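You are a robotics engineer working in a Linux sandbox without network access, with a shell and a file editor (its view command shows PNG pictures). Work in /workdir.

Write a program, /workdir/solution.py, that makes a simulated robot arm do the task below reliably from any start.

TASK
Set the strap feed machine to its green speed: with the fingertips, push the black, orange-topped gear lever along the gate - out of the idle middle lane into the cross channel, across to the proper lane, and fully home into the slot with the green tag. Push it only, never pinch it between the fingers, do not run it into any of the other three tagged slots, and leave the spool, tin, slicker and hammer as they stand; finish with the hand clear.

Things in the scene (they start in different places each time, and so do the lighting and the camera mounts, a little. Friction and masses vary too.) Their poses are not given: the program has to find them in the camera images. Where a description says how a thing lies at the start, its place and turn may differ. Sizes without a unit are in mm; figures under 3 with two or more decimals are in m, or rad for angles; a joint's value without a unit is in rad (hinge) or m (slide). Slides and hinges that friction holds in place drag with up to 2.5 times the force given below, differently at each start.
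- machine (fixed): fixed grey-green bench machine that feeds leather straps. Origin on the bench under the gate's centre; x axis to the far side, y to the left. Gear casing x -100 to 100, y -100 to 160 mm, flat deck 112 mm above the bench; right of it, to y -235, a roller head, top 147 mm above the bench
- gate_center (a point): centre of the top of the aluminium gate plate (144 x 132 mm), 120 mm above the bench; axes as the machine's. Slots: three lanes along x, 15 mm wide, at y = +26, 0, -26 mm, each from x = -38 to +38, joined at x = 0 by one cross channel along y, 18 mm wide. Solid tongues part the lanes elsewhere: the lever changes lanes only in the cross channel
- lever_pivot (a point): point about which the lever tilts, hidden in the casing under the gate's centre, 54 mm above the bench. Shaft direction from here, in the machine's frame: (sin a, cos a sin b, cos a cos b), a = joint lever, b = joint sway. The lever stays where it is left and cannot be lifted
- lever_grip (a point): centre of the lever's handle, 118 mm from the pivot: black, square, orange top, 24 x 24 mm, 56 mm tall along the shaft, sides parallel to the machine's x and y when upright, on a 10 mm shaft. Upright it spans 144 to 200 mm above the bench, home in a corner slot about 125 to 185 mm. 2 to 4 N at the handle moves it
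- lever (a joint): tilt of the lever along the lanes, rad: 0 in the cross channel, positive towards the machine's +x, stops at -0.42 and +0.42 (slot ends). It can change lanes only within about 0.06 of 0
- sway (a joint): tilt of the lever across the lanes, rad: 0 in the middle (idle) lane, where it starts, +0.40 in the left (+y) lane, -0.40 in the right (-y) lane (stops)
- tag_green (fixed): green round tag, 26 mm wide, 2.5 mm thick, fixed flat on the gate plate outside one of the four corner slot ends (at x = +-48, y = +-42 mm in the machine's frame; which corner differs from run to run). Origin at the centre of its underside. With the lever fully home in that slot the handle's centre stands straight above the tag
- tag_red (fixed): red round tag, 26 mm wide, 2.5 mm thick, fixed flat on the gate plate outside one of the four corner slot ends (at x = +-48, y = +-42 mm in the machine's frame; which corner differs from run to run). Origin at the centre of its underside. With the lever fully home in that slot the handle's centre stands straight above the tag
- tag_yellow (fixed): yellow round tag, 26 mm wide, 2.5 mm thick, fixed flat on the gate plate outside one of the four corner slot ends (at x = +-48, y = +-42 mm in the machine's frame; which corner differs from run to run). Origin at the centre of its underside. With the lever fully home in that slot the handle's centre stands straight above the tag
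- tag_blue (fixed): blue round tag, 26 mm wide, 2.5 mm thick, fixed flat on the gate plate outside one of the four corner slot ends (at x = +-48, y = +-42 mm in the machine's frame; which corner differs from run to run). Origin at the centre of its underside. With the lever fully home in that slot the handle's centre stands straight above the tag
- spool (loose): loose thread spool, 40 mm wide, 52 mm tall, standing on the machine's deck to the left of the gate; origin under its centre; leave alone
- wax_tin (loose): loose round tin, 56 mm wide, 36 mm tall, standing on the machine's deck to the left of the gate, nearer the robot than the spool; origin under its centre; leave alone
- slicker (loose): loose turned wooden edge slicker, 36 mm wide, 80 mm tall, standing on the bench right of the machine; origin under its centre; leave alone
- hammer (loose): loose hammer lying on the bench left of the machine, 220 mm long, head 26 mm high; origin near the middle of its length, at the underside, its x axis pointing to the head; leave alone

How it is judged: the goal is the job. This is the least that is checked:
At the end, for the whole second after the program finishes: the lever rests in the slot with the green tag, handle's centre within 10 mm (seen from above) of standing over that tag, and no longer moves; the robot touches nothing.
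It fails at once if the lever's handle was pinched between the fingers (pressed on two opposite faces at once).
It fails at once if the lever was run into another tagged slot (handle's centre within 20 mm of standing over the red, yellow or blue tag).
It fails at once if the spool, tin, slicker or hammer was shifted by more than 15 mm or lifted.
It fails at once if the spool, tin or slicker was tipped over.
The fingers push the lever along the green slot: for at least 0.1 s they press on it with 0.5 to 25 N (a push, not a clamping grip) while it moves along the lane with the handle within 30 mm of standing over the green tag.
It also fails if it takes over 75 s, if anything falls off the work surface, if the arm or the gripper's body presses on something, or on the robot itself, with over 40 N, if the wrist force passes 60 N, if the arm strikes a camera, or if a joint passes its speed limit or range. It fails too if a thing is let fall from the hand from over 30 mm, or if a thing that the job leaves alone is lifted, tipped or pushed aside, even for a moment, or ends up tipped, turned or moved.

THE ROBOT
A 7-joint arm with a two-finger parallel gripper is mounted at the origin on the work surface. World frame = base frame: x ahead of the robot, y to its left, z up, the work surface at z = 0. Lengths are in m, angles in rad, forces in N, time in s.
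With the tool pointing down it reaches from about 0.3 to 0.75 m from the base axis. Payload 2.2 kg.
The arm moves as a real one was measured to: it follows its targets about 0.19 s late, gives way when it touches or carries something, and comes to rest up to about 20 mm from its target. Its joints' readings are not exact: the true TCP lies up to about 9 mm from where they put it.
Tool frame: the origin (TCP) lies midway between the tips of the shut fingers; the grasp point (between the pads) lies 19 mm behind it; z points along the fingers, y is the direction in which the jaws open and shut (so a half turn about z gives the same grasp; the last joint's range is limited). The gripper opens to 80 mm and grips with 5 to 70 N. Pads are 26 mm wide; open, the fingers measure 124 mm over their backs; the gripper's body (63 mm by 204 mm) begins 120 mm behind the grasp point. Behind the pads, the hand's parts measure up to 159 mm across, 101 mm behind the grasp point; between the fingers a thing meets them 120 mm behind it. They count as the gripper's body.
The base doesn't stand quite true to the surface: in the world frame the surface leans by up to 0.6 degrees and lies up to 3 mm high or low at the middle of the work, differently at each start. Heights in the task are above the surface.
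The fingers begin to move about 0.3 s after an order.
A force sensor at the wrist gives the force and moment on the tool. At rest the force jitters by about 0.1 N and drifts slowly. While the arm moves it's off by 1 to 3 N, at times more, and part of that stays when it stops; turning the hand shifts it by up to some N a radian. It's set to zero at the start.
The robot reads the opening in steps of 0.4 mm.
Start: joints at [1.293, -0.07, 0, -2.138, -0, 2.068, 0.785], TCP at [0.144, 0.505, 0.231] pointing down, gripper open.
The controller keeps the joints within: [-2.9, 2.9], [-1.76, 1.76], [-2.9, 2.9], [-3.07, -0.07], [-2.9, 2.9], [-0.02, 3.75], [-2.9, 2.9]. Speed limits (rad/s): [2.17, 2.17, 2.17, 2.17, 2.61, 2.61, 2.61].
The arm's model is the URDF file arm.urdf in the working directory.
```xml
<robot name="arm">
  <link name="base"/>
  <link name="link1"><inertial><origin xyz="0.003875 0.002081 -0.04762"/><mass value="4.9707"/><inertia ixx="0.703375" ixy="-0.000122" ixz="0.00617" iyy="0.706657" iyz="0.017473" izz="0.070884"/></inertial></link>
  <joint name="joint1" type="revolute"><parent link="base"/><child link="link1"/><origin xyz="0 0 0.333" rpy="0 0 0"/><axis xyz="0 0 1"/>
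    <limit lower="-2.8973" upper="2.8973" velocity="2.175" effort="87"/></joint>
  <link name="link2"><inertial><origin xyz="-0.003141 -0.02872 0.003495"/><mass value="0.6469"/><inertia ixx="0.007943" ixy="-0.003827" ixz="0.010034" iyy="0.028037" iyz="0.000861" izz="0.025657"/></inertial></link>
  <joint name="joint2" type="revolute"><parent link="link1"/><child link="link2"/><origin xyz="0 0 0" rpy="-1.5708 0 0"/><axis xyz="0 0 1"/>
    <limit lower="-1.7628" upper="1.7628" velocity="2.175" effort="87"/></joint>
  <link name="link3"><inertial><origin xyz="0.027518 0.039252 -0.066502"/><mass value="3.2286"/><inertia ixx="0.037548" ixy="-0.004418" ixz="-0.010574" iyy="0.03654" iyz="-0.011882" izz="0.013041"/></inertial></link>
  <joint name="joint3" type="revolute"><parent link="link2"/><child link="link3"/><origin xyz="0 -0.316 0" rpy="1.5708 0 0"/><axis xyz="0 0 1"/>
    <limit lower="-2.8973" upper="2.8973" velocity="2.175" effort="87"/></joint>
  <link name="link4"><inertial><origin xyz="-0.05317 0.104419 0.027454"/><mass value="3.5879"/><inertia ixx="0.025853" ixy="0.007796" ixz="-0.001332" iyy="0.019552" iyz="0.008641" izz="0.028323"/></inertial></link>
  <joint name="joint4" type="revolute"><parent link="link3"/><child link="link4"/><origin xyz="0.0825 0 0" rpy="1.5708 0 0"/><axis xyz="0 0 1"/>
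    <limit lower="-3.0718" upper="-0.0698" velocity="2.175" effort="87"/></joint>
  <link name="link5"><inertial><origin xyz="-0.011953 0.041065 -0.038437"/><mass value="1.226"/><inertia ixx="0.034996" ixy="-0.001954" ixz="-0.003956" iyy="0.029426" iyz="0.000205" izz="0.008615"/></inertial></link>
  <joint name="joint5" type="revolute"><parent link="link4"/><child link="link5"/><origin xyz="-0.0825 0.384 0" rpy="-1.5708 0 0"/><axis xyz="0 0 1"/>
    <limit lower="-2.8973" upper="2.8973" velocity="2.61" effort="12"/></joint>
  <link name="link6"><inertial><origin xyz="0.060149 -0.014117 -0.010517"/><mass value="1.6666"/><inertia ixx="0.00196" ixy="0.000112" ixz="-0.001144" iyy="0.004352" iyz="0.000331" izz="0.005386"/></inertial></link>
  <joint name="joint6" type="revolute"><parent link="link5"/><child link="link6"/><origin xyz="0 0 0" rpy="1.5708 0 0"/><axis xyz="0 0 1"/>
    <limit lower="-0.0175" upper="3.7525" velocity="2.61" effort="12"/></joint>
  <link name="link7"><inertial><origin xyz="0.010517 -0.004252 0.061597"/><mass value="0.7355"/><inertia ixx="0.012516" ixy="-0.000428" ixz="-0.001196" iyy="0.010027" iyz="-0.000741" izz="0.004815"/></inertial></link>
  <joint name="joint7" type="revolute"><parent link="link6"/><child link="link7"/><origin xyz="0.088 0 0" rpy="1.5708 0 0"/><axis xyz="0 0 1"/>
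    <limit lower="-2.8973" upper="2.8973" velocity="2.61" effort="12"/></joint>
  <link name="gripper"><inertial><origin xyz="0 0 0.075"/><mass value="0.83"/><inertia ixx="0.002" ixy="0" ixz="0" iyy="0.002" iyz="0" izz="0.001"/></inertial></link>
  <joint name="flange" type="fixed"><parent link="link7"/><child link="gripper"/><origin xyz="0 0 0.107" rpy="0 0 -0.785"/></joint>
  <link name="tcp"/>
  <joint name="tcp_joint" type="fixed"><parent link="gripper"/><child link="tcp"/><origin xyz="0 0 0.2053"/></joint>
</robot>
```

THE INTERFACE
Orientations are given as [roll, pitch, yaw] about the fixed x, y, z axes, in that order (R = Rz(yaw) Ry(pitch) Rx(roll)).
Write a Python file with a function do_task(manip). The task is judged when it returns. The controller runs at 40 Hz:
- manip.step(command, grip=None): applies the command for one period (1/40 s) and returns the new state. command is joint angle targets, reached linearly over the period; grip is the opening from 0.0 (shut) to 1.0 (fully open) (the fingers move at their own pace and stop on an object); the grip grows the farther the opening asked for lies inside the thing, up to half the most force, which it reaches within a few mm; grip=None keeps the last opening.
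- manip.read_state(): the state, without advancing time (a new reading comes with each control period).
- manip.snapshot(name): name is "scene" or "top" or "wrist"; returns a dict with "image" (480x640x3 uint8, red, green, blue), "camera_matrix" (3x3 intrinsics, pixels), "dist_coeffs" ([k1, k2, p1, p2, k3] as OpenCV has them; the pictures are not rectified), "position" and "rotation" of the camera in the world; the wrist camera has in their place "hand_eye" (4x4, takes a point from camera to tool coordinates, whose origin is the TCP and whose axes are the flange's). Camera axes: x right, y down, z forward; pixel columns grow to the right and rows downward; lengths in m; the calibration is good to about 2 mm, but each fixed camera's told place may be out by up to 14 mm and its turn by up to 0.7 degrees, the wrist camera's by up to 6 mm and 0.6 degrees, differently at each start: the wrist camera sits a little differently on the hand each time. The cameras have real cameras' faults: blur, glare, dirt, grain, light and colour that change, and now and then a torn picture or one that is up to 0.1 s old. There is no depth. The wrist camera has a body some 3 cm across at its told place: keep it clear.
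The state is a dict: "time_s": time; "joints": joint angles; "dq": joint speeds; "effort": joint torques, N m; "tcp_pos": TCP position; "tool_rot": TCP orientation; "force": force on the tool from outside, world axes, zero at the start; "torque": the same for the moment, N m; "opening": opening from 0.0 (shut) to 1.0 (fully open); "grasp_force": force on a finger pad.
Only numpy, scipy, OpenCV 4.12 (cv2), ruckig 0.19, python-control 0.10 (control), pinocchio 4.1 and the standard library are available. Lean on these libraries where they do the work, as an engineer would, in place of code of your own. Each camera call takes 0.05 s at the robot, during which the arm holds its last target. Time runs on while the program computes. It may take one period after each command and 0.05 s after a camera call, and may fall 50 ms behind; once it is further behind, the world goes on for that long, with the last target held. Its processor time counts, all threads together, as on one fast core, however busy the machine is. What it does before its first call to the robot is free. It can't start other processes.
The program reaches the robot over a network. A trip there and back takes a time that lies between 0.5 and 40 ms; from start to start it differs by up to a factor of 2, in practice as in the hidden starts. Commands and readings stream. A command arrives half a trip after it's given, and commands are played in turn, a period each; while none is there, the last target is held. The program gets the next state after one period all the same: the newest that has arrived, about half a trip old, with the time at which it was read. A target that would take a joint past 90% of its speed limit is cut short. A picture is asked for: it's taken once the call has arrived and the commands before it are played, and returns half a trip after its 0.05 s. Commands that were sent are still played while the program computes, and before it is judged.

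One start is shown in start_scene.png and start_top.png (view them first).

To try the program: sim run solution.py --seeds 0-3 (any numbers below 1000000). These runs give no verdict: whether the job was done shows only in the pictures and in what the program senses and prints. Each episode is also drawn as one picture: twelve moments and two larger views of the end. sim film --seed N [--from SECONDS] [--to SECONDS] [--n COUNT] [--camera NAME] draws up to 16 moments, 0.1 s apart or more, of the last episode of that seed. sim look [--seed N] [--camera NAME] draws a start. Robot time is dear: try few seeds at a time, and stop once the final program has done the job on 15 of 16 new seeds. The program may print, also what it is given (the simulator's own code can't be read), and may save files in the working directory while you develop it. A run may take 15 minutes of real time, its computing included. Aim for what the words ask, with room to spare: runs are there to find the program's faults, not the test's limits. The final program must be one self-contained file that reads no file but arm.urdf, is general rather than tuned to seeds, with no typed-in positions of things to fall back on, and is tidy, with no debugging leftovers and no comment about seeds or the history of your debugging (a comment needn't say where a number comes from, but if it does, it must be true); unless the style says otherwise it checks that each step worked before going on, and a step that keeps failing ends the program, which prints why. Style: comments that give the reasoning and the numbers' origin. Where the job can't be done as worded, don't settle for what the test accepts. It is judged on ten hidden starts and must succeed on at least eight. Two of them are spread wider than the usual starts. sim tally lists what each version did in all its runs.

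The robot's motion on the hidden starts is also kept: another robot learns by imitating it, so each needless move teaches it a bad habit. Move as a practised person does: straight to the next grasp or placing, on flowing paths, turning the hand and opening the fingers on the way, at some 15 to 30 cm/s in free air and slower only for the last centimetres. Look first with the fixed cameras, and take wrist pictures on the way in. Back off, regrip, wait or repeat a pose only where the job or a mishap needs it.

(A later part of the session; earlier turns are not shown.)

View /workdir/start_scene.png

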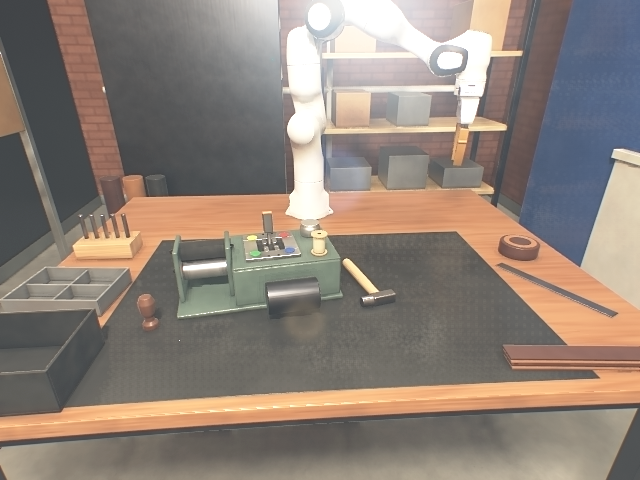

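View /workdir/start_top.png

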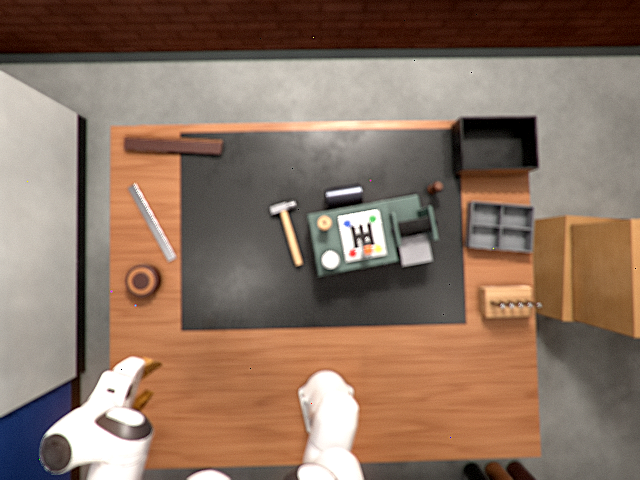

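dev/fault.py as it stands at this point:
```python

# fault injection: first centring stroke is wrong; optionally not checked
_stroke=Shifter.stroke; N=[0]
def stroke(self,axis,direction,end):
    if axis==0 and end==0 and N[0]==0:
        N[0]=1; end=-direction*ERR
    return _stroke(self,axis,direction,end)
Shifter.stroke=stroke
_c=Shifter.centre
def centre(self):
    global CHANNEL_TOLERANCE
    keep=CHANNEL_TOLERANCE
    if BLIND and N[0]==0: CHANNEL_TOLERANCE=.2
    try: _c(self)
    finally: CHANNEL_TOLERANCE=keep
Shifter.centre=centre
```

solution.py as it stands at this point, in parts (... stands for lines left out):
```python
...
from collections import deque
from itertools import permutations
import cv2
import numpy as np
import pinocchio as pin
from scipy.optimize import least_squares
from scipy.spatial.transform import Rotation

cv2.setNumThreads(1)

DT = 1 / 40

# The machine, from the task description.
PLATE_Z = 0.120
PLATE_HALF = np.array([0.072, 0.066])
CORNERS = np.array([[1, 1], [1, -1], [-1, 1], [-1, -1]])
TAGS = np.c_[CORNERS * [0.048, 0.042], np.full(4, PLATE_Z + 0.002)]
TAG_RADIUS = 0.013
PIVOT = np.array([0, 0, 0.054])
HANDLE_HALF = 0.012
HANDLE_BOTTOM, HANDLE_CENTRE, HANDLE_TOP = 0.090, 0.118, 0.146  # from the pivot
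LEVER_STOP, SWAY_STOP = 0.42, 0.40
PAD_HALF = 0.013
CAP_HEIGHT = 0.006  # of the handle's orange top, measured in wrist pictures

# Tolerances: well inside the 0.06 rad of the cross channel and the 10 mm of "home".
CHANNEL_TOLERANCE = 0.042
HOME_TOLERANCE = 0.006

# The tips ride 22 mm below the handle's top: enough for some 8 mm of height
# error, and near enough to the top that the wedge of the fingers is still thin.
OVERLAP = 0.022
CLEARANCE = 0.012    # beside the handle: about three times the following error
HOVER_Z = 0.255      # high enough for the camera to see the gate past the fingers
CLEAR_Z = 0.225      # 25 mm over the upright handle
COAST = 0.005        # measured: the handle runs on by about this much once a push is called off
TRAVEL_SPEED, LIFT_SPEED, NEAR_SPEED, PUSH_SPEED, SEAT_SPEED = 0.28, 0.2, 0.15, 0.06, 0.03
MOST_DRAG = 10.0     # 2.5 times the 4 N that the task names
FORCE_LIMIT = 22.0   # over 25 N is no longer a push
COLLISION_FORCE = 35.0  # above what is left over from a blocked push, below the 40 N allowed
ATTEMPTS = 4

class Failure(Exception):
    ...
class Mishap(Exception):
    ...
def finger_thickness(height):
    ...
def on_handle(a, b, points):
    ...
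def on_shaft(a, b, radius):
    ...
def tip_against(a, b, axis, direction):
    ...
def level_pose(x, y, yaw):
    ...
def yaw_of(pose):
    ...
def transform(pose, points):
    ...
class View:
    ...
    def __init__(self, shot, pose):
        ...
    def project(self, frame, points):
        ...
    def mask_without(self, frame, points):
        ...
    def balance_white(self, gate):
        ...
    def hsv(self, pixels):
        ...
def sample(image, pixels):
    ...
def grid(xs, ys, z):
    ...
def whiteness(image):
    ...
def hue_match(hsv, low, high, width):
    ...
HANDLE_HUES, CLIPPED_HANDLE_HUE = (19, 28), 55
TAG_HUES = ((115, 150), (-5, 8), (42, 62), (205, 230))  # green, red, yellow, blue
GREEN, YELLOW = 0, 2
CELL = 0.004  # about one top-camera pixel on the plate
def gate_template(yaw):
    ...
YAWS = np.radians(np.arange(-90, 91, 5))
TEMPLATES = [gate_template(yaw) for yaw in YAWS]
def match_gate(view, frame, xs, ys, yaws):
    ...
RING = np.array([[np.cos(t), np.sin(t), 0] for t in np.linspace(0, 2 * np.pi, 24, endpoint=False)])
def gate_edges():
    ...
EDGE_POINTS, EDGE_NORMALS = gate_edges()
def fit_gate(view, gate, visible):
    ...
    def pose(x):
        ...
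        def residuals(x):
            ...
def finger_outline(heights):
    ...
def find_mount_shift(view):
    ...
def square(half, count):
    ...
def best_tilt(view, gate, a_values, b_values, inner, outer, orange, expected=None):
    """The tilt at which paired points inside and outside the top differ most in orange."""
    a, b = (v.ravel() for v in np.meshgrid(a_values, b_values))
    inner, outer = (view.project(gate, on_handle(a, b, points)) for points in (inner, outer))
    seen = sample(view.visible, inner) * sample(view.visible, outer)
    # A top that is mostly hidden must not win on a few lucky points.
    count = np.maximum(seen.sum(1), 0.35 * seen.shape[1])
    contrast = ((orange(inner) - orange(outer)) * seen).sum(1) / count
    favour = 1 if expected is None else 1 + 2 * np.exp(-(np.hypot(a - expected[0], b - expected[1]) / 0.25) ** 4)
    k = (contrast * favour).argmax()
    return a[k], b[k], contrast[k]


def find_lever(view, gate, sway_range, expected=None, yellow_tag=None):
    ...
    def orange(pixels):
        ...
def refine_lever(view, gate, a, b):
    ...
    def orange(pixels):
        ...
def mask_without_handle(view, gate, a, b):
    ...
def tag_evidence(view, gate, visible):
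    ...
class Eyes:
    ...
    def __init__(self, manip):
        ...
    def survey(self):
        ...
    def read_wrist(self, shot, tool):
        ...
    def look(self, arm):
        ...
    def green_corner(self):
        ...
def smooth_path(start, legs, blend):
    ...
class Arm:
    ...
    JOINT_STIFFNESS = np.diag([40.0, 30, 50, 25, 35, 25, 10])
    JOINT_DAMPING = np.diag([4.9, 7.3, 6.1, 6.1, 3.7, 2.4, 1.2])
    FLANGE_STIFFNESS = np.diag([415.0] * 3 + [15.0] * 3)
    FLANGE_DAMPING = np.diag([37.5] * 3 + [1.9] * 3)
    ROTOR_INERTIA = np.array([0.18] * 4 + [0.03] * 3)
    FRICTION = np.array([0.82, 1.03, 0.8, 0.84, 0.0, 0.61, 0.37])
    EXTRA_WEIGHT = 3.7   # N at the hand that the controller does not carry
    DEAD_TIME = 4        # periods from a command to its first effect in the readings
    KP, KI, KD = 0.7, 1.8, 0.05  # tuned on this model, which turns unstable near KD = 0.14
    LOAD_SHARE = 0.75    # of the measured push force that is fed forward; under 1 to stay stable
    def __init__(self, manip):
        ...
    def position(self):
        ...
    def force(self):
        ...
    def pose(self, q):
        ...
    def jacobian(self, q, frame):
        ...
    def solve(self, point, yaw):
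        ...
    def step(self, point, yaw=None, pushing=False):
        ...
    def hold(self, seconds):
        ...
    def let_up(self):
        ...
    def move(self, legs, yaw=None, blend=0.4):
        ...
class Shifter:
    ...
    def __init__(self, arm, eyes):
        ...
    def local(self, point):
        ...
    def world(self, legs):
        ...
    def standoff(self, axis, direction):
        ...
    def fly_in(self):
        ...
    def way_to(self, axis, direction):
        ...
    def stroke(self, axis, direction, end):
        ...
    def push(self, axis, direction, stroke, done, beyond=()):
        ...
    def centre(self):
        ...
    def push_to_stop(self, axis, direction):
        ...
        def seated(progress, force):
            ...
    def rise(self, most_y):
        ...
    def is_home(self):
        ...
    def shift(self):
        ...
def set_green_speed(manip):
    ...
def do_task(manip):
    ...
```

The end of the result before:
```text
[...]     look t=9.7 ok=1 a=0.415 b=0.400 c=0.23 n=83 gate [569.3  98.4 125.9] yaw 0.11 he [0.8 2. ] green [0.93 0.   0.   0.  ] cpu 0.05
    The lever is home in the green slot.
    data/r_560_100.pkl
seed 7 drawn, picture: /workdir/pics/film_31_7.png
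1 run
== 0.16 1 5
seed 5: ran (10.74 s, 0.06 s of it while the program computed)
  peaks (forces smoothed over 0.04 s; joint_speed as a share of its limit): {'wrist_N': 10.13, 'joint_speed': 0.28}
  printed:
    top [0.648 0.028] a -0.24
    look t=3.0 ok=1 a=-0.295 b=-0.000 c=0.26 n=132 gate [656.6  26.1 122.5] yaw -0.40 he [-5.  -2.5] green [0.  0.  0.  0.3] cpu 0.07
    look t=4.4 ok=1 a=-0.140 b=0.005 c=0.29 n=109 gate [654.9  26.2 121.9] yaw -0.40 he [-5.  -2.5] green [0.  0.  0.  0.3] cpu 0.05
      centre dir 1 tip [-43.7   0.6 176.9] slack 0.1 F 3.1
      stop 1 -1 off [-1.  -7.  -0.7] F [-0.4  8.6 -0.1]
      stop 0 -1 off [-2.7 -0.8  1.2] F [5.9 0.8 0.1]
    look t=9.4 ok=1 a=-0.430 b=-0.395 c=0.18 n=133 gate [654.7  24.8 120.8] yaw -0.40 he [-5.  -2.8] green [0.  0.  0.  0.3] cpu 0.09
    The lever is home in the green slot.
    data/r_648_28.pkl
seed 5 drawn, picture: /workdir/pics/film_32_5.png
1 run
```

```bash
cd /workdir; sed -i 's/CHANNEL_TOLERANCE=.2$/CHANNEL_TOLERANCE=.33/' dev/fault.py; (cat solution.py dev/tail.py dev/fault.py; echo "ERR=0.28; BLIND=1") > dev/f0.py; sim run dev/f0.py --seeds 0; sed -n '/^# -* motion/,$p' solution.py
```

```text
seed 0: ran (12.32 s)
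  peaks (forces smoothed over 0.04 s; joint_speed as a share of its limit): {'wrist_N': 10.95, 'joint_speed': 0.31}
  printed:
    top [ 0.524 -0.036] a 0.33
    look t=3.4 ok=1 a=0.350 b=0.005 c=0.22 n=133 gate [523.8 -43.4 126.9] yaw -0.46 he [ 3.5 -3. ] green [0.   0.   0.37 0.  ] cpu 0.08
    look t=4.7 ok=1 a=0.340 b=-0.000 c=0.26 n=119 gate [524.  -42.4 127.8] yaw -0.46 he [ 3.5 -3. ] green [0.   0.   0.65 0.  ] cpu 0.04
      centre dir -1 tip [ 68.8  -1.  173.3] slack 2.3 F 4.0
    look t=5.8 ok=1 a=-0.035 b=0.005 c=0.24 n=113 gate [525.5 -41.3 127.5] yaw -0.46 he [ 3.5 -3. ] green [0.   0.   0.96 0.  ] cpu 0.04
      centre dir -1 tip [ 19.8  -1.  173.1] slack -1.2 F 5.0
      stop 1 1 off [ 0.   5.5 -0.4] F [-0.  -5.2 -0. ]
      stop 0 -1 off [-3.  -1.3  0.7] F [7.5 0.1 0.1]
    look t=11.0 ok=1 a=-0.435 b=0.400 c=0.18 n=100 gate [526.4 -39.8 126.3] yaw -0.46 he [ 3.8 -2.8] green [0.   0.   0.96 0.  ] cpu 0.06
    The lever is home in the green slot.
    data/r_524_-36.pkl
seed 0 drawn, picture: /workdir/pics/film_33_0.png
1 run
# ---------------------------------------------------------------- motion

def smooth_path(start, legs, blend):
    """One point a period along (point, speed) legs, rest to rest, corners rounded over `blend` s."""
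    points = np.array([start] + [point for point, _ in legs])
    speeds = np.array([speed for _, speed in legs])
    times = np.r_[0, np.cumsum(np.linalg.norm(np.diff(points, axis=0), axis=1) / speeds + 1e-6)]
    window = np.hanning(int(blend / DT) + 2)[1:-1]
    pad = (len(window) - 1) * DT
    t = np.arange(-pad, times[-1] + pad + DT, DT)
    path = np.stack([np.convolve(np.interp(t, times, c), window / window.sum(), "valid") for c in points.T], 1)
    # The window's tails barely move and would only lengthen each stop.
    moving = np.minimum(*(np.linalg.norm(path - end, axis=1) for end in points[[0, -1]])) > 0.0001
    return np.r_[path[moving], points[-1:]]


class Arm:
    """Makes the soft, sticky arm follow a TCP path to a few mm.

    Logged torques show that the arm acts as a spring and damper towards its target,
    partly in the joints and partly at the flange (2.8 mm/N at the tips), with dry
    friction in the joints.  The target is therefore led by the stretch that the
    motion and the load need, and a PI loop on the joints removes the rest.  The
    figures below were fitted to those logs; joint 5 did not move in them.
    """

    JOINT_STIFFNESS = np.diag([40.0, 30, 50, 25, 35, 25, 10])
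    JOINT_DAMPING = np.diag([4.9, 7.3, 6.1, 6.1, 3.7, 2.4, 1.2])
    FLANGE_STIFFNESS = np.diag([415.0] * 3 + [15.0] * 3)
    FLANGE_DAMPING = np.diag([37.5] * 3 + [1.9] * 3)
    ROTOR_INERTIA = np.array([0.18] * 4 + [0.03] * 3)
    FRICTION = np.array([0.82, 1.03, 0.8, 0.84, 0.0, 0.61, 0.37])
    EXTRA_WEIGHT = 3.7   # N at the hand that the controller does not carry
    DEAD_TIME = 4        # periods from a command to its first effect in the readings
    KP, KI, KD = 0.7, 1.8, 0.05  # tuned on this model, which turns unstable near KD = 0.14
    LOAD_SHARE = 0.75    # of the measured push force that is fed forward; under 1 to stay stable

    def __init__(self, manip):
        self.manip = manip
        self.model = pin.buildModelFromUrdf("arm.urdf")
        self.data = self.model.createData()
        self.tcp, self.flange = (self.model.getFrameId(name) for name in ("tcp", "gripper"))
        self.state = manip.read_state()
        self.q = np.array(self.state["joints"])
        self.dq = np.zeros(7)
        self.history = deque([(self.q, self.dq)] * self.DEAD_TIME, self.DEAD_TIME)
        self.integral = np.zeros(7)
        self.load = np.zeros(3)
        self.force_zero = np.zeros(3)
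        self.point = np.array(self.state["tcp_pos"])
        self.yaw = self.state["tool_rot"][2]

    @property
    def position(self):
        return np.asarray(self.state["tcp_pos"])

    @property
    def force(self):
        return self.state["force"] - self.force_zero

    def pose(self, q):
        pin.framesForwardKinematics(self.model, self.data, q)
        return self.data.oMf[self.tcp].copy()

    def jacobian(self, q, frame):
        return pin.computeFrameJacobian(self.model, self.data, q, frame, pin.LOCAL_WORLD_ALIGNED)

    def solve(self, point, yaw):
        """Joints for a TCP point, hand down, with joint 3 left alone so that the elbow stays up."""
        # Near the end of the reach the hand leans, keeping the wrist (0.31 m up the hand) in.
        # The lean sets in gradually around 0.71 m, where the elbow is nearly straight.
        radius = np.hypot(*point[:2])
        excess = 0.015 * np.logaddexp(0, (radius - 0.71) / 0.015)
        lean = excess / 0.31 * np.array([point[1], -point[0], 0]) / radius
        rotation = pin.exp3(lean) @ pin.rpy.rpyToMatrix(np.pi, 0, yaw)
        q = self.q.copy()
        for _ in range(3):
            pose = self.pose(q)
            error = np.r_[point - pose.translation, pin.log3(rotation @ pose.rotation.T)]
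            jac = self.jacobian(q, self.tcp)
            jac[:, 2] = 0
            q += jac.T @ np.linalg.solve(jac @ jac.T + 1e-5 * np.eye(6), error)
        return q

    def step(self, point, yaw=None, pushing=False):
        """Follow the reference for one period, with the fingers shut."""
        self.point, self.yaw = point, self.yaw if yaw is None else yaw
        q = self.solve(self.point, self.yaw)
        dq = (q - self.q) / DT
        ddq = np.clip((dq - self.dq) / DT, -4, 4)
        error, speed_error = np.subtract(self.history[0], (self.state["joints"], self.state["dq"]))
        self.integral = np.clip(self.integral + self.KI * DT * error, -0.12, 0.12)
        self.load += 0.35 * (pushing * self.LOAD_SHARE * self.force - self.load)

        flange = self.jacobian(q, self.flange)
        torque = (self.JOINT_DAMPING + flange.T @ self.FLANGE_DAMPING @ flange) @ dq
        torque += pin.crba(self.model, self.data, q) @ ddq + self.ROTOR_INERTIA * ddq
        torque += self.FRICTION * np.tanh(dq / 0.025)
        torque += flange[2] * self.EXTRA_WEIGHT - self.jacobian(q, self.tcp)[:3].T @ self.load
        stretch = np.linalg.solve(self.JOINT_STIFFNESS + flange.T @ self.FLANGE_STIFFNESS @ flange, torque)
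        command = q + stretch + self.KP * error + self.KD * speed_error + self.integral
        command = np.clip(command, self.model.lowerPositionLimit + 0.03, self.model.upperPositionLimit - 0.03)

        self.q, self.dq = q, dq
        self.history.append((q, dq))
        self.state = self.manip.step(command, 0.0)

    def hold(self, seconds):
        for _ in range(round(seconds / DT)):
            self.step(self.point)

    def let_up(self):
        """End a push: take the reference back to where the arm is, and drop the stored press."""
        self.point = self.position
        self.q = self.solve(self.point, self.yaw)
        self.dq = np.zeros(7)
        self.history.extend([(self.q, self.dq)] * self.DEAD_TIME)
        self.integral = np.zeros(7)

    def move(self, legs, yaw=None, blend=0.4):
        """A free-air move, turning the hand on the way."""
        path = smooth_path(self.point, legs, blend)
        share = (1 - np.cos(np.linspace(0, np.pi, len(path)))) / 2
        for point, turn in zip(path, self.yaw + share * (0 if yaw is None else yaw - self.yaw)):
            self.step(point, turn)
            if np.linalg.norm(self.force) > COLLISION_FORCE:
                self.let_up()
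                raise Failure("the hand met something in what should be free air")


# ---------------------------------------------------------------- the job

class Shifter:
    """The three pushes, planned in the machine's frame."""

    def __init__(self, arm, eyes):
        self.arm, self.eyes = arm, eyes
        self.beside = None  # (axis, direction) of the last push while the fingers are still down

    def local(self, point):
        return transform(self.eyes.gate.inverse(), point)

    def world(self, legs):
        return [(transform(self.eyes.gate, point), speed) for point, speed in legs]

    def standoff(self, axis, direction):
        """The point from which a push starts."""
        tip = tip_against(self.eyes.a, self.eyes.b, axis, direction)
        tip[axis] -= direction * CLEARANCE
        return tip

    def fly_in(self):
        """One arch from the start to above the likely first standoff, arriving on the way down."""
        start = self.arm.point
        hover = self.standoff(0, -1 if self.eyes.a > 0 else 1)
        hover[2] = HOVER_Z
        hover = transform(self.eyes.gate, hover)
        t = np.linspace(0, 1, 30)[1:, None]
        crest = hover + [0, 0, 0.07]
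        arch = (1 - t) ** 2 * start + 2 * t * (1 - t) * crest + t ** 2 * hover
        # With tool x along the machine's y the camera sees past the fingers along the lanes.
        self.arm.move([(point, TRAVEL_SPEED) for point in arch], yaw_of(self.eyes.gate) + np.pi / 2, blend=0.7)

    def way_to(self, axis, direction):
        """Legs from where the fingers are to the standoff for a push."""
        goal = self.standoff(axis, direction)
        if self.beside == (axis, direction):
            return []
        if self.beside is None:
            return [(np.r_[goal[:2], CLEAR_Z], NEAR_SPEED), (goal, NEAR_SPEED)]
        last_axis, last_direction = self.beside
        back = self.standoff(last_axis, last_direction)
        if last_axis != axis:  # round one corner of the handle
            corner = goal.copy()
            corner[last_axis] = back[last_axis]
            return [(back, NEAR_SPEED), (corner, NEAR_SPEED), (goal, NEAR_SPEED)]
        over_the_top = back, np.r_[back[:2], CLEAR_Z], np.r_[goal[:2], CLEAR_Z], goal
        return [(point, NEAR_SPEED) for point in over_the_top]

    def stroke(self, axis, direction, end):
        """Tip positions that carry the lever from where it is until joint `axis` is at `end`."""
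        tilts = np.tile([self.eyes.a, self.eyes.b], (8, 1))
        tilts[:, axis] = np.linspace(tilts[0, axis], end, 8)
        return np.array([tip_against(a, b, axis, direction) for a, b in tilts])

    def push(self, axis, direction, stroke, done, beyond=()):
        """Go to the handle and push along a stroke; True once done(progress, force) holds.

        Progress is the TCP's distance past the stroke's end, force the push along it.
        The reference waits at the path's end for up to a second while the arm catches up.
        """
        arm, blend = self.arm, 0.4
        way = self.way_to(axis, direction)
        legs = way + [(point, PUSH_SPEED) for point in stroke[0 if way else 1:]] + list(beyond)
        path = smooth_path(arm.point, self.world(legs), blend)
        approach = len(smooth_path(arm.point, self.world(way), DT)) + blend / 2 / DT if way else 0
        heading = direction * self.eyes.gate.rotation[:, axis]
        self.beside = (axis, direction)
        try:
            for k in range(len(path) + round(1 / DT)):
                arm.step(path[min(k, len(path) - 1)], pushing=k >= approach)
                if np.linalg.norm(arm.force) > FORCE_LIMIT:
                    raise Mishap("the lever is blocked")
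                progress = direction * (self.local(arm.position) - stroke[-1])[axis]
                if k >= approach and done(progress, -arm.force @ heading):
                    return True
            return False
        finally:
            arm.let_up()

    def centre(self):
        """Push the lever into the cross channel, which has no stop to feel for."""
        eyes, slack = self.eyes, np.zeros(3)
        for _ in range(ATTEMPTS):
            if abs(eyes.a) < CHANNEL_TOLERANCE:
                return
            direction = -1 if eyes.a > 0 else 1
            if self.beside != (0, direction):
                slack[0] = 0
            self.push(0, direction, self.stroke(0, direction, 0.0) + slack, lambda progress, _: progress > -COAST)
            self.arm.hold(0.075)  # so that the picture shows the lever at rest
            eyes.a = 0.0
            eyes.look(self.arm)
            # If the push fell short, the next one allows for where the fingers really meet the handle.
            gap = self.local(self.arm.position) - tip_against(eyes.a, eyes.b, 0, direction)
            slack[0] = direction * np.clip(direction * gap[0], 0, 0.012)
        if abs(eyes.a) >= CHANNEL_TOLERANCE:
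            raise Mishap("the lever does not come to the cross channel")

    def push_to_stop(self, axis, direction):
        """Push until the force rises clearly above the lever's drag, near where the stop must be."""
        end = direction * (LEVER_STOP, SWAY_STOP)[axis]
        stroke = self.stroke(axis, direction, end)
        recent, drag = deque(maxlen=3), []

        def seated(progress, force):
            recent.append(force)
            if -0.025 < progress < -0.006:
                drag.append(force)
            # The sensor is off by up to 3 N on the move, and the drag itself wavers.
            usual = np.median(drag) if len(drag) > 4 else MOST_DRAG
            return progress > -0.006 and np.mean(recent) > 1.1 * usual + 3.5

        # The fingers bend about 1 mm/N, so the path has to run on well past the stop.
        past = stroke[-1] + direction * 0.02 * np.eye(3)[axis]
        if not self.push(axis, direction, stroke, seated, [(past, SEAT_SPEED)]):
            raise Mishap("the lever's stop was not felt")
        if axis == 0:
            self.eyes.a = end
        else:
            self.eyes.b = end

    def rise(self, most_y):
        """Back off the handle and lift to HOVER_Z, no farther left than `most_y`.

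        The fingers hide what lies to their right, so `most_y` decides how much is seen.
        """
        point, legs = self.local(self.arm.point), []
        if self.beside is not None:
            axis, direction = self.beside
            point = point - direction * CLEARANCE * np.eye(3)[axis]
            legs = [(point, NEAR_SPEED), (np.r_[point[:2], CLEAR_Z], LIFT_SPEED)]
        self.beside = None
        self.arm.move(self.world(legs + [([point[0], min(point[1], most_y), HOVER_Z], LIFT_SPEED)]))

    def is_home(self):
        centre = on_shaft(self.eyes.a, self.eyes.b, HANDLE_CENTRE)
        return np.linalg.norm(centre[:2] - self.eyes.green_corner() * TAGS[0, :2]) < HOME_TOLERANCE

    def shift(self):
        """Make whichever of the three pushes the lever still needs."""
        along, across = self.eyes.green_corner()
        if across * self.eyes.b < SWAY_STOP - 0.05:
            self.centre()
            along, across = self.eyes.green_corner()  # now with one more picture to go by
            self.push_to_stop(1, across)
        self.push_to_stop(0, along)


def set_green_speed(manip):
    eyes = Eyes(manip)
    eyes.survey()
    arm = Arm(manip)
    shifter = Shifter(arm, eyes)
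    shifter.fly_in()
    for attempt in range(ATTEMPTS + 1):
        trouble = "the lever is not home"
        try:
            eyes.look(arm)
            if shifter.is_home():
                return
            if attempt < ATTEMPTS:
                arm.force_zero = arm.state["force"]  # at rest and clear, with the hand turned as it will stay
                shifter.shift()
                shifter.rise(most_y=0.02)
        except Mishap as mishap:
            trouble = str(mishap)
            print(f"Mishap: {trouble}.")
            shifter.rise(most_y=-0.065)  # from here the handle shows wherever it stands
    raise Failure(trouble)


def do_task(manip):
    try:
        set_green_speed(manip)
        print("The lever is home in the green slot.")
    except Failure as failure:
        print(f"Stopped: {failure}.")
```

```bash
cd /workdir; (cat solution.py dev/tail.py; cat <<'E'
_c=Shifter.centre; N=[0]
def centre(self):
    N[0]+=1
    if N[0]>1: _c(self)
Shifter.centre=centre
E
) > dev/f0.py; sim run dev/f0.py --seeds 2
```

```text
seed 2: ran (14.41 s, 0.11 s of it while the program computed)
  peaks (forces smoothed over 0.04 s; joint_speed as a share of its limit): {'wrist_N': 28.13, 'joint_speed': 0.3}
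  printed:
    top [0.568 0.024] a 0.27
    look t=3.2 ok=1 a=0.280 b=-0.005 c=0.21 n=126 gate [566.7  11.4 118.9] yaw -0.17 he [ 3.  -1.5] green [0.   0.19 0.   0.  ] cpu 0.07
      stop 1 -1 off [ 0.8 -5.4  0.2] F [ 1.  22.8 -1.8]
    Mishap: the lever is blocked.
    look t=5.9 ok=1 a=0.285 b=-0.055 c=0.22 n=158 gate [565.5  12.1 120.7] yaw -0.17 he [ 3.  -1.5] green [0.   0.49 0.   0.  ] cpu 0.08
    look t=8.0 ok=1 a=-0.030 b=-0.050 c=0.30 n=123 gate [566.   13.3 121.5] yaw -0.17 he [ 3.  -1.5] green [0.  0.5 0.  0. ] cpu 0.06
      centre dir -1 tip [ 21.9  -8.6 173.8] slack -2.6 F 3.8
      stop 1 -1 off [ 0.  -1.8 -0.8] F [-0.7  7.   1. ]
      stop 0 1 off [ 0.9  0.8 -0.2] F [-6.5  1.7  0.7]
    look t=13.0 ok=1 a=0.425 b=-0.395 c=0.21 n=138 gate [566.   12.4 120.8] yaw -0.17 he [ 3.  -1.5] green [0.  0.5 0.  0. ] cpu 0.08
    The lever is home in the green slot.
    data/r_568_24.pkl
seed 2 drawn, picture: /workdir/pics/film_34_2.png
1 run
```

```bash
cd /workdir; python3 - <<'E'
s=open('solution.py').read()
def rep(a,b,n=1):
    global s
    assert s.count(a)==n,(s.count(a),a); s=s.replace(a,b)
rep("COAST = 0.005        # measured: the handle runs on by about this much once a push is called off","COAST = 0.005        # the arm runs on some 4 mm once a push is called off; short is easier to mend")
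rep("""and a PI loop on the joints removes the rest.  The
    figures below were fitted to those logs; joint 5 did not move in them.""","""and a PID loop on the joints removes the rest.  The
    figures below match those logs, except that joint 5 did not move in them.""")
rep("""    def is_home(self):
        centre = on_shaft(self.eyes.a, self.eyes.b, HANDLE_CENTRE)
        return np.linalg.norm(centre[:2] - self.eyes.green_corner() * TAGS[0, :2]) < HOME_TOLERANCE
""",'''    def distance_from_home(self):
        """From the handle's centre to the green tag, seen from above."""
        centre = on_shaft(self.eyes.a, self.eyes.b, HANDLE_CENTRE)
        return np.linalg.norm(centre[:2] - self.eyes.green_corner() * TAGS[0, :2])
''')
rep("""            if shifter.is_home():
                return
""","""            distance = shifter.distance_from_home()
            if distance < HOME_TOLERANCE:
                return distance
""")
rep("def set_green_speed(manip):\n",'def set_green_speed(manip):\n    """Do the job; returns how far from the green tag the last picture shows the handle."""\n')
rep("""        set_green_speed(manip)
        print("The lever is home in the green slot.")""","""        distance = set_green_speed(manip)
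        print(f"The lever is home in the green slot, {1000 * distance:.1f} mm from over the tag.")""")
rep("PAD_HALF = 0.013\nCAP_HEIGHT = 0.006  # of the handle's orange top, measured in wrist pictures\n","PAD_HALF = 0.013\n\nCAP_HEIGHT = 0.006  # of the handle's orange top, measured in wrist pictures\n")
rep("# The machine, from the task description.","# The machine and the finger pads, from the task description.")
rep("    heading = direction","    heading = direction",1)
rep("        approach = len(smooth_path","        # Before this step the sensor shows only its own errors, which must not be fed forward.\n        approach = len(smooth_path")
rep("            eyes.a = 0.0\n","            eyes.a = 0.0  # where to expect it\n")
rep("    favour = 1 if","    # A red or yellow tag far from the expected tilt has to look three times as orange to win.\n    favour = 1 if")
open('solution.py','w').write(s)
E
sed -n '1,/^# -* motion/p' solution.py; sim run solution.py --seeds 100-107
```

```text
"""Push the strap feeder's gear lever into the slot with the green tag.

The top camera finds the gate roughly; a wrist picture on the way in fixes the
gate, the lever and the green tag relative to the fingertips.  The shut fingers
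then make three pushes, with the hand's turn kept the same throughout: along the
idle lane to the cross channel, across to the stop, and along the lane to the
slot's end.  The first push has no stop, so it is checked in a picture; the other
two end by feel, and a last picture checks the result.

Units are m, rad, N and s.  "Machine frame", a (lever) and b (sway) are as in the
task description.
"""
from collections import deque
from itertools import permutations

import cv2
import numpy as np
import pinocchio as pin
from scipy.optimize import least_squares
from scipy.spatial.transform import Rotation

cv2.setNumThreads(1)

DT = 1 / 40

# The machine and the finger pads, from the task description.
PLATE_Z = 0.120
PLATE_HALF = np.array([0.072, 0.066])
CORNERS = np.array([[1, 1], [1, -1], [-1, 1], [-1, -1]])
TAGS = np.c_[CORNERS * [0.048, 0.042], np.full(4, PLATE_Z + 0.002)]
TAG_RADIUS = 0.013
PIVOT = np.array([0, 0, 0.054])
HANDLE_HALF = 0.012
HANDLE_BOTTOM, HANDLE_CENTRE, HANDLE_TOP = 0.090, 0.118, 0.146  # from the pivot
LEVER_STOP, SWAY_STOP = 0.42, 0.40
PAD_HALF = 0.013

CAP_HEIGHT = 0.006  # of the handle's orange top, measured in wrist pictures

# Tolerances: well inside the 0.06 rad of the cross channel and the 10 mm of "home".
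CHANNEL_TOLERANCE = 0.042
HOME_TOLERANCE = 0.006

# The tips ride 22 mm below the handle's top: enough for some 8 mm of height
# error, and near enough to the top that the wedge of the fingers is still thin.
OVERLAP = 0.022
CLEARANCE = 0.012    # beside the handle: about three times the following error
HOVER_Z = 0.255      # high enough for the camera to see the gate past the fingers
CLEAR_Z = 0.225      # 25 mm over the upright handle
COAST = 0.005        # the arm runs on some 4 mm once a push is called off; short is easier to mend
TRAVEL_SPEED, LIFT_SPEED, NEAR_SPEED, PUSH_SPEED, SEAT_SPEED = 0.28, 0.2, 0.15, 0.06, 0.03
MOST_DRAG = 10.0     # 2.5 times the 4 N that the task names
FORCE_LIMIT = 22.0   # over 25 N is no longer a push
COLLISION_FORCE = 35.0  # above what is left over from a blocked push, below the 40 N allowed
ATTEMPTS = 4


class Failure(Exception):
    """The job cannot go on; the message says why."""


class Mishap(Exception):
    """A step went wrong in a way that a new look from above can mend."""


# ---------------------------------------------------------------- geometry

def finger_thickness(height):
    """Half the shut fingers' size along tool y at a height over the tips (fitted to wrist pictures)."""
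    return 0.002 + 0.44 * height


def on_handle(a, b, points):
    """Machine coordinates of points (N, 3) fixed to the lever; a and b may be arrays."""
    a, b = np.asarray(a)[..., None], np.asarray(b)[..., None]
    x, y, z = np.atleast_2d(points).T
    x, z = x * np.cos(a) + z * np.sin(a), z * np.cos(a) - x * np.sin(a)
    y, z = y * np.cos(b) + z * np.sin(b), z * np.cos(b) - y * np.sin(b)
    return np.stack(np.broadcast_arrays(x, y, z), -1) + PIVOT


def on_shaft(a, b, radius):
    return on_handle(a, b, [0, 0, radius])[..., 0, :]


def tip_against(a, b, axis, direction):
    """Where the TCP is when the fingers touch the handle to push it along +-x or +-y.

    The hand is turned so that the fingers' sloping backs face +-x and their edges
    +-y.  They touch with the tips if the handle leans away, else at its top edge.
    """
    face = np.zeros((2, 3))
    face[:, axis] = -direction * HANDLE_HALF
    face[:, 2] = HANDLE_TOP - OVERLAP, HANDLE_TOP
    face = on_handle(a, b, face)
    tip = face[0].copy()
    size = finger_thickness(face[:, 2] - tip[2]) if axis == 0 else PAD_HALF
    tip[axis] = direction * np.min(direction * face[:, axis] - size)
    return tip


def level_pose(x, y, yaw):
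    return pin.SE3(pin.rpy.rpyToMatrix(0, 0, yaw), np.array([x, y, 0.0]))


def yaw_of(pose):
    return np.arctan2(pose.rotation[1, 0], pose.rotation[0, 0])


def transform(pose, points):
    return np.asarray(points) @ pose.rotation.T + pose.translation


# ---------------------------------------------------------------- vision

class View:
    """A picture with its camera's pose in the world and a mask of what is not hidden."""

    def __init__(self, shot, pose):
        self.image = cv2.medianBlur(shot["image"], 3)  # removes hot pixels and some grain
        self.matrix = np.asarray(shot["camera_matrix"])
        self.distortion = shot["dist_coeffs"]
        self.pose = pose
        self.visible = np.ones(self.image.shape[:2], np.float32)
        self.gains = np.ones(3, np.float32)

    def project(self, frame, points):
        """Pixels of points given in a frame (written out, as cv2.projectPoints is slow on grids)."""
        p = transform(self.pose.actInv(frame), points)
        x, y = p[..., 0] / p[..., 2], p[..., 1] / p[..., 2]
        k1, k2, p1, p2, k3 = self.distortion
        r = x * x + y * y
        gain = 1 + r * (k1 + r * (k2 + r * k3))
        u = x * gain + 2 * p1 * x * y + p2 * (r + 2 * x * x)
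        v = y * gain + 2 * p2 * x * y + p1 * (r + 2 * y * y)
        return np.stack([u, v], -1) * np.diag(self.matrix)[:2] + self.matrix[:2, 2]

    def mask_without(self, frame, points):
        """The visibility mask less the outline of a convex body and a 2 pixel border."""
        hull = cv2.convexHull(np.round(self.project(frame, points)).astype(np.int32))
        mask = cv2.fillConvexPoly(self.visible.copy(), hull, 0)
        return cv2.polylines(mask, [hull], True, 0, 4)

    def balance_white(self, gate):
        """Take the light's colour from the bare aluminium between the tags, where it is not clipped."""
        along = np.linspace(-0.025, 0.025, 9)
        strips = np.r_[grid([-0.056, -0.048, 0.048, 0.056], along, PLATE_Z),
                       grid(along, [-0.056, -0.048, 0.048, 0.056], PLATE_Z).transpose(1, 0, 2)]
        pixels = self.project(gate, strips)
        rgb = sample(self.image, pixels)[sample(self.visible, pixels) > 0.5].astype(np.float32) + 1
        rgb = rgb[(rgb.max(1) < 250) & (rgb.min(1) > 0.65 * rgb.max(1))]
        if len(rgb) >= 12:
            self.gains = np.median(rgb.mean(1, keepdims=True) / rgb, 0)

    def hsv(self, pixels):
        return cv2.cvtColor(sample(self.image, pixels) * self.gains, cv2.COLOR_RGB2HSV)


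def sample(image, pixels):
    """Bilinear samples of an image at pixels of shape (rows, columns, 2)."""
    return cv2.remap(image, pixels.astype(np.float32), None, cv2.INTER_LINEAR)


def grid(xs, ys, z):
    x, y = np.meshgrid(xs, ys, indexing="ij")
    return np.stack([x, y, np.full_like(x, z)], -1)


def whiteness(image):
    """The weakest colour channel: high on the bare plate, low on tags, slots and deck."""
    red, green, blue = cv2.split(image)
    return cv2.min(cv2.min(red, green), blue).astype(np.float32)


def hue_match(hsv, low, high, width):
    """Saturation of colours, weighted by how near their hue is to a range (degrees)."""
    off = np.abs((hsv[..., 0] - (low + high) / 2 + 180) % 360 - 180) - (high - low) / 2
    lit = hsv[..., 2] / (hsv[..., 2] + 30)  # the hue of near-black pixels is noise
    return hsv[..., 1] * lit * np.exp(-0.5 * (np.maximum(off, 0) / width) ** 2)


# Hues as wrist pictures show them.  Where its red channel clips, the orange turns yellow.
HANDLE_HUES, CLIPPED_HANDLE_HUE = (19, 28), 55
TAG_HUES = ((115, 150), (-5, 8), (42, 62), (205, 230))  # green, red, yellow, blue
GREEN, YELLOW = 0, 2

CELL = 0.004  # about one top-camera pixel on the plate


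def gate_template(yaw):
    """How the gate looks from above, in CELL steps, with rough relative brightnesses."""
    cells, fine = 45, 4
    axis = (np.arange(cells * fine) - (cells * fine - 1) / 2) * CELL / fine
    x, y, _ = np.abs(transform(level_pose(0, 0, -yaw), grid(axis, axis, 0))).transpose(2, 0, 1)
    look = np.where((x < PLATE_HALF[0]) & (y < PLATE_HALF[1]), 1.0, 0.35)
    lanes = (x < 0.038) & ((y < 0.0075) | (np.abs(y - 0.026) < 0.0075))
    look[lanes | ((x < 0.009) & (y < 0.0335))] = 0.1
    look[np.hypot(x - TAGS[0, 0], y - TAGS[0, 1]) < TAG_RADIUS] = 0.4
    look = cv2.resize(look.astype(np.float32), (cells, cells), interpolation=cv2.INTER_AREA)
    return cv2.GaussianBlur(look, (0, 0), 0.6)


# The machine's x axis points to the far side, so half a turn covers every case.
YAWS = np.radians(np.arange(-90, 91, 5))
TEMPLATES = [gate_template(yaw) for yaw in YAWS]


def match_gate(view, frame, xs, ys, yaws):
    """Best match of the gate over a patch of a frame's plate plane: (pose, correlation)."""
    pixels = view.project(frame, grid(xs, ys, PLATE_Z))
    patch = sample(cv2.GaussianBlur(whiteness(view.image), (0, 0), 0.7), pixels)
    hidden = sample(view.visible, pixels) < 0.5
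    patch[hidden] = patch[~hidden].mean()
    scores = np.array([cv2.matchTemplate(patch, TEMPLATES[k], cv2.TM_CCOEFF_NORMED) for k in yaws])
    k, i, j = np.unravel_index(scores.argmax(), scores.shape)
    yaw = YAWS[yaws[k]]
    if 0 < k < len(yaws) - 1:  # parabola through the neighbouring turns
        low, mid, high = scores[k - 1:k + 2].max((1, 2))
        yaw += (YAWS[1] - YAWS[0]) * 0.5 * (low - high) / (low - 2 * mid + high)
    half = len(TEMPLATES[0]) // 2
    return frame * level_pose(xs[i + half], ys[j + half], yaw), scores.max()


RING = np.array([[np.cos(t), np.sin(t), 0] for t in np.linspace(0, 2 * np.pi, 24, endpoint=False)])


def gate_edges():
    """Points on the rims of the plate and the tags, with normals from bright to dark."""
    points, normals = [], []
    for axis in (0, 1):
        for side in (-1, 1):
            normal = side * np.eye(3)[axis]
            for along in np.linspace(-0.06, 0.06, 25):
                points.append(normal * PLATE_HALF[axis] + along * np.eye(3)[1 - axis] + [0, 0, PLATE_Z])
                normals.append(normal)
    for corner, tag in zip(CORNERS, TAGS):
        for out in RING:
            if out[:2] @ corner > -1.0:  # the rest of the rim borders on the dark slot
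                points.append(tag + TAG_RADIUS * out)
                normals.append(-out)
    return np.array(points), np.array(normals)


EDGE_POINTS, EDGE_NORMALS = gate_edges()


def fit_gate(view, gate, visible):
    """Refine the gate's pose on its edges: (pose, number of edge points that agree)."""
    white = cv2.GaussianBlur(whiteness(view.image), (0, 0), 0.8)
    centre = pin.SE3(np.eye(3), np.array([0, 0, PLATE_Z]))
    start = gate * centre

    def pose(x):
        return start * pin.SE3(pin.exp3(x[3:6]), x[:3]) * centre.inverse()

    x = np.zeros(7)  # shift, turn, and the pixels by which glare swells the bright parts
    for reach in (8, 4, 2.5):
        at = view.project(pose(x), EDGE_POINTS)
        normal = view.project(pose(x), EDGE_POINTS + 0.001 * EDGE_NORMALS) - at
        normal /= np.linalg.norm(normal, axis=1, keepdims=True)
        steps = np.arange(-reach, reach + 0.01, 0.25)
        line = at[:, None] + steps[:, None] * normal[:, None]
        drop = sample(white, line - normal[:, None]) - sample(white, line + normal[:, None])
        peak, best = drop.max(1), drop.argmax(1)
        use = (sample(visible, line).min(1) > 0.5) & (peak > max(0.25 * np.percentile(peak, 80), 4))
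        use &= (best > 0) & (best < len(steps) - 1)
        if use.sum() < 30:
            return gate, 0
        weight = np.maximum(drop[use] - 0.7 * peak[use, None], 0)
        found = at[use] + (weight @ steps / weight.sum(1))[:, None] * normal[use]

        def residuals(x):
            off = np.sum((view.project(pose(x), EDGE_POINTS[use]) - found) * normal[use], 1) + x[6]
            # Bench and camera each lean by at most 0.6 degrees.  The prior is spread over
            # many small terms so that the robust loss leaves it quadratic.
            return np.r_[off, np.tile(x[3:5] / 0.05, 25)]

        fit = least_squares(residuals, x, loss="soft_l1", f_scale=0.4, max_nfev=6,
                            x_scale=[0.001] * 3 + [0.01] * 3 + [1])
        x = fit.x
    return pose(x), int(np.sum(np.abs(fit.fun[:use.sum()]) < 1.0))


def finger_outline(heights):
    """Tool coordinates of the two edges of the shut fingers that the wrist camera sees."""
    h = np.r_[heights, heights]
    side = np.repeat([-1, 1], len(heights))
    return np.c_[np.full(len(h), PAD_HALF), side * finger_thickness(h), -h]


def find_mount_shift(view):
    """How far the wrist camera sits from its told place, from where it sees the shut fingers.

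    The view's pose is the told mount, in tool coordinates.  It is out by up to 6 mm,
    which is most of the cross channel's play.  None if the fingers do not stand out.
    """
    edge = finger_outline(np.linspace(0.002, 0.065, 30))
    axis = np.arange(-0.009, 0.0091, 0.0005)
    shifts = grid(axis, axis, 0).reshape(-1, 3)
    pixels = view.project(pin.SE3.Identity(), edge - shifts[:, None])
    # The wedge's sides run down at about 40 degrees, so this is a pixel or so across them.
    inward = np.c_[-0.8 * np.sign(edge[:, 1]), np.ones(len(edge))]
    # The fingers are redder than plate and deck in any light.  Limits on each point's say
    # keep a tag or the handle behind them from outvoting the rest.
    inside, outside = (np.log(sample(view.image, pixels + s * inward) + 15.0) @ [1, 0, -1] for s in (1, -1))
    contrast = np.tanh(np.maximum(inside - outside, -0.05) / 0.5).mean(1)
    return shifts[contrast.argmax()] if contrast.max() > 0.08 else None


def square(half, count):
    """Points round a square on the handle's top, `count` a side: the +x side, then -x, +y, -y."""
    t, one = np.linspace(-1, 1, 2 * count + 1)[1::2], np.ones(count)
    ring = np.r_[np.c_[one, t], np.c_[-one, t], np.c_[t, one], np.c_[t, -one]]
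    return np.c_[half * ring, np.full(len(ring), HANDLE_TOP)]


def best_tilt(view, gate, a_values, b_values, inner, outer, orange, expected=None):
    """The tilt at which paired points inside and outside the top differ most in orange."""
    a, b = (v.ravel() for v in np.meshgrid(a_values, b_values))
    inner, outer = (view.project(gate, on_handle(a, b, points)) for points in (inner, outer))
    seen = sample(view.visible, inner) * sample(view.visible, outer)
    # A top that is mostly hidden must not win on a few lucky points.
    count = np.maximum(seen.sum(1), 0.35 * seen.shape[1])
    contrast = ((orange(inner) - orange(outer)) * seen).sum(1) / count
    # A red or yellow tag far from the expected tilt has to look three times as orange to win.
    favour = 1 if expected is None else 1 + 2 * np.exp(-(np.hypot(a - expected[0], b - expected[1]) / 0.25) ** 4)
    k = (contrast * favour).argmax()
    return a[k], b[k], contrast[k]


def find_lever(view, gate, sway_range, expected=None, yellow_tag=None):
    """Rough tilt (a, b) of the lever, searched over the whole length of the lanes."""
    may_clip = np.ones_like(view.visible)
    if yellow_tag is not None:  # a clipped orange looks just like the yellow tag
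        may_clip = view.mask_without(gate, yellow_tag + TAG_RADIUS * RING)

    def orange(pixels):
        clipped = (sample(view.image, pixels)[..., 0] > 245) & (sample(may_clip, pixels) > 0.5)
        return hue_match(view.hsv(pixels), HANDLE_HUES[0], np.where(clipped, CLIPPED_HANDLE_HUE, HANDLE_HUES[1]), 7)

    inner = np.r_[square(0.005, 3), square(0.009, 3)]
    return best_tilt(view, gate, np.arange(-0.45, 0.46, 0.03), np.arange(-sway_range, sway_range + 0.01, 0.03),
                     inner, np.tile(square(0.016, 3), (2, 1)), orange, expected)[:2]


def refine_lever(view, gate, a, b):
    """Fit the orange cap's outline near a rough tilt: (a, b, contrast)."""
    pixels = view.project(gate, on_handle([a], [b], np.r_[square(0.003, 3), square(0.007, 5)]))
    hues = view.hsv(pixels)[sample(view.visible, pixels) > 0.5][:, 0]
    high = np.clip(np.median(hues) if len(hues) else 0, HANDLE_HUES[1], CLIPPED_HANDLE_HUE)

    def orange(pixels):
        return hue_match(view.hsv(pixels), HANDLE_HUES[0], high, 7)

    # Where a side of the cap faces the camera, the outline is its lower edge.
    middles = on_handle(a, b, square(HANDLE_HALF, 1))
    camera = transform(gate.inverse(), view.pose.translation)
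    facing = np.sum((middles - on_shaft(a, b, HANDLE_TOP)) * (camera - middles), 1) > 0
    lower = np.outer(np.repeat(facing, 8), [0, 0, CAP_HEIGHT])
    near = np.arange(-0.05, 0.051, 0.005)
    return best_tilt(view, gate, a + near, b + near,
                     square(HANDLE_HALF - 0.001, 8) - lower, square(HANDLE_HALF + 0.001, 8) - lower, orange)


def mask_without_handle(view, gate, a, b):
    box = [[x, y, z] for x, y in CORNERS * (HANDLE_HALF + 0.002) for z in (HANDLE_BOTTOM, HANDLE_TOP)]
    return view.mask_without(gate, on_handle(a, b, box))


def tag_evidence(view, gate, visible):
    """How well each corner (rows) shows each tag colour (columns); hidden parts count nothing."""
    axis = np.linspace(-0.006, 0.006, 5)
    pixels = view.project(gate, TAGS[:, None] + grid(axis, axis, 0).reshape(-1, 3))
    hsv, seen = view.hsv(pixels), sample(visible, pixels)
    return np.stack([(hue_match(hsv, *hues, 15) * seen).mean(1) for hues in TAG_HUES], 1)


class Eyes:
    """What the cameras have shown so far: the gate's pose, the lever's tilt, the tags."""

    def __init__(self, manip):
        self.manip = manip
        self.gate = None
        self.a = self.b = 0.0
        self.seen_close = False
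        self.mount_shifts = []
        self.tags = np.zeros((4, 4))

    def survey(self):
        """Find the gate with a fixed camera, to some 30 mm, and guess where the lever stands."""
        # In a clear picture the gate scores 0.8 from above and 0.6 from the side, other things up to 0.4.
        best = 0.45
        for name in ("top", "scene") * 2:
            shot = self.manip.snapshot(name)
            view = View(shot, pin.SE3(pin.rpy.rpyToMatrix(*shot["rotation"]), np.asarray(shot["position"])))
            # The patch covers all of the bench that the arm reaches.
            gate, score = match_gate(view, pin.SE3.Identity(), np.arange(0.22, 0.9, CELL),
                                     np.arange(-0.56, 0.56, CELL), range(len(YAWS)))
            if score > best:
                best, self.gate = score, gate
                self.a, self.b = find_lever(view, gate, 0)
                self.tags = 0.5 * tag_evidence(view, gate, mask_without_handle(view, gate, self.a, self.b))
            if best > 0.55:
                break
        if self.gate is None:
            raise Failure("the fixed cameras do not show the gate")

    def read_wrist(self, shot, tool):
        """Update everything from a wrist picture; False if it does not fit the model."""
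        told = pin.SE3(np.asarray(shot["hand_eye"]))
        view = View(shot, told)
        # Down beside the handle, its orange runs into the fingers' outline.
        shift = find_mount_shift(view) if tool.translation[2] > CLEAR_Z else None
        shifts = self.mount_shifts + ([] if shift is None else [shift])
        view.pose = tool * pin.SE3(told.rotation, told.translation + (np.median(shifts, 0) if shifts else 0))
        view.visible = view.mask_without(tool, finger_outline(np.array([0, 0.12])))
        if self.seen_close:
            gate = self.gate
            view.balance_white(gate)
            a, b = find_lever(view, gate, 0.45, (self.a, self.b), TAGS[self.tags[:, YELLOW].argmax()])
        else:  # the gate is known only roughly, and the lever is still in the idle lane
            axis = np.arange(-0.15, 0.151, CELL)
            gate, _ = match_gate(view, self.gate, axis, axis, len(YAWS) // 2 + np.arange(-2, 3))
            view.balance_white(gate)
            a, b = find_lever(view, gate, 0.06)
        gate, agreeing = fit_gate(view, gate, mask_without_handle(view, gate, a, b))
        a, b, contrast = refine_lever(view, gate, a, b)
        if agreeing < 50 or contrast < 0.05:  # good pictures give some 120 and 0.25
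            return False
        self.gate, self.a, self.b, self.mount_shifts, self.seen_close = gate, a, b, shifts, True
        self.tags += tag_evidence(view, gate, mask_without_handle(view, gate, a, b))
        return True

    def look(self, arm):
        """Take a wrist picture, and more if it is torn or unclear."""
        for _ in range(ATTEMPTS):
            shot = self.manip.snapshot("wrist")
            before, arm.state = arm.state, self.manip.read_state()
            if self.read_wrist(shot, arm.pose(np.mean([before["joints"], arm.state["joints"]], 0))):
                return
            arm.hold(0.1)
        raise Mishap("the wrist camera does not show the gate and the lever clearly")

    def green_corner(self):
        """Signs of the green tag's x and y.  Each colour occurs once, which also places a hidden tag."""
        best = np.zeros(4)
        for corners in permutations(range(4)):
            best[corners[GREEN]] = max(best[corners[GREEN]], self.tags[corners, range(4)].sum())
        second, first = np.sort(best)[-2:]
        if first - second < 0.1:  # a tag in full view counts 0.3 to 0.5
            raise Mishap("cannot tell which tag is the green one")
        return CORNERS[best.argmax()]


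# ---------------------------------------------------------------- motion
seed 100: ran (10.02 s, 0.09 s of it while the program computed)
  peaks (forces smoothed over 0.04 s; joint_speed as a share of its limit): {'wrist_N': 8.51, 'joint_speed': 0.3}
  printed:
    The lever is home in the green slot, 2.3 mm from over the tag.
seed 101: ran (11.54 s, 0.2 s of it while the program computed)
  peaks (forces smoothed over 0.04 s; joint_speed as a share of its limit): {'wrist_N': 10.6, 'joint_speed': 0.32}
  printed:
    The lever is home in the green slot, 1.8 mm from over the tag.
seed 102: ran (12.01 s, 0.19 s of it while the program computed)
  peaks (forces smoothed over 0.04 s; joint_speed as a share of its limit): {'wrist_N': 6.89, 'joint_speed': 0.3}
  printed:
    The lever is home in the green slot, 1.7 mm from over the tag.
seed 103: ran (11.87 s, 0.17 s of it while the program computed)
  peaks (forces smoothed over 0.04 s; joint_speed as a share of its limit): {'wrist_N': 7.49, 'joint_speed': 0.32}
  printed:
    The lever is home in the green slot, 1.9 mm from over the tag.
seed 104: ran (11.5 s, 0.15 s of it while the program computed)
  peaks (forces smoothed over 0.04 s; joint_speed as a share of its limit): {'wrist_N': 9.36, 'joint_speed': 0.33}
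  printed:
    The lever is home in the green slot, 1.0 mm from over the tag.
seed 105: ran (10.87 s, 0.28 s of it while the program computed)
  peaks (forces smoothed over 0.04 s; joint_speed as a share of its limit): {'wrist_N': 10.05, 'joint_speed': 0.42}
  printed:
    The lever is home in the green slot, 0.7 mm from over the tag.
seed 106: ran (12.17 s, 0.28 s of it while the program computed)
  peaks (forces smoothed over 0.04 s; joint_speed as a share of its limit): {'wrist_N': 6.82, 'joint_speed': 0.41}
  printed:
    The lever is home in the green slot, 0.7 mm from over the tag.
seed 107: ran (11.39 s, 0.17 s of it while the program computed)
  peaks (forces smoothed over 0.04 s; joint_speed as a share of its limit): {'wrist_N': 10.05, 'joint_speed': 0.38}
  printed:
    The lever is home in the green slot, 1.2 mm from over the tag.
seed 100 drawn, picture: /workdir/pics/film_42_100.png
seed 101 drawn, picture: /workdir/pics/film_42_101.png
seed 102 drawn, picture: /workdir/pics/film_42_102.png
seed 103 drawn, picture: /workdir/pics/film_42_103.png
seed 104 drawn, picture: /workdir/pics/film_42_104.png
seed 105 drawn, picture: /workdir/pics/film_42_105.png
seed 106 drawn, picture: /workdir/pics/film_42_106.png
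seed 107 drawn, picture: /workdir/pics/film_42_107.png
8 run
```

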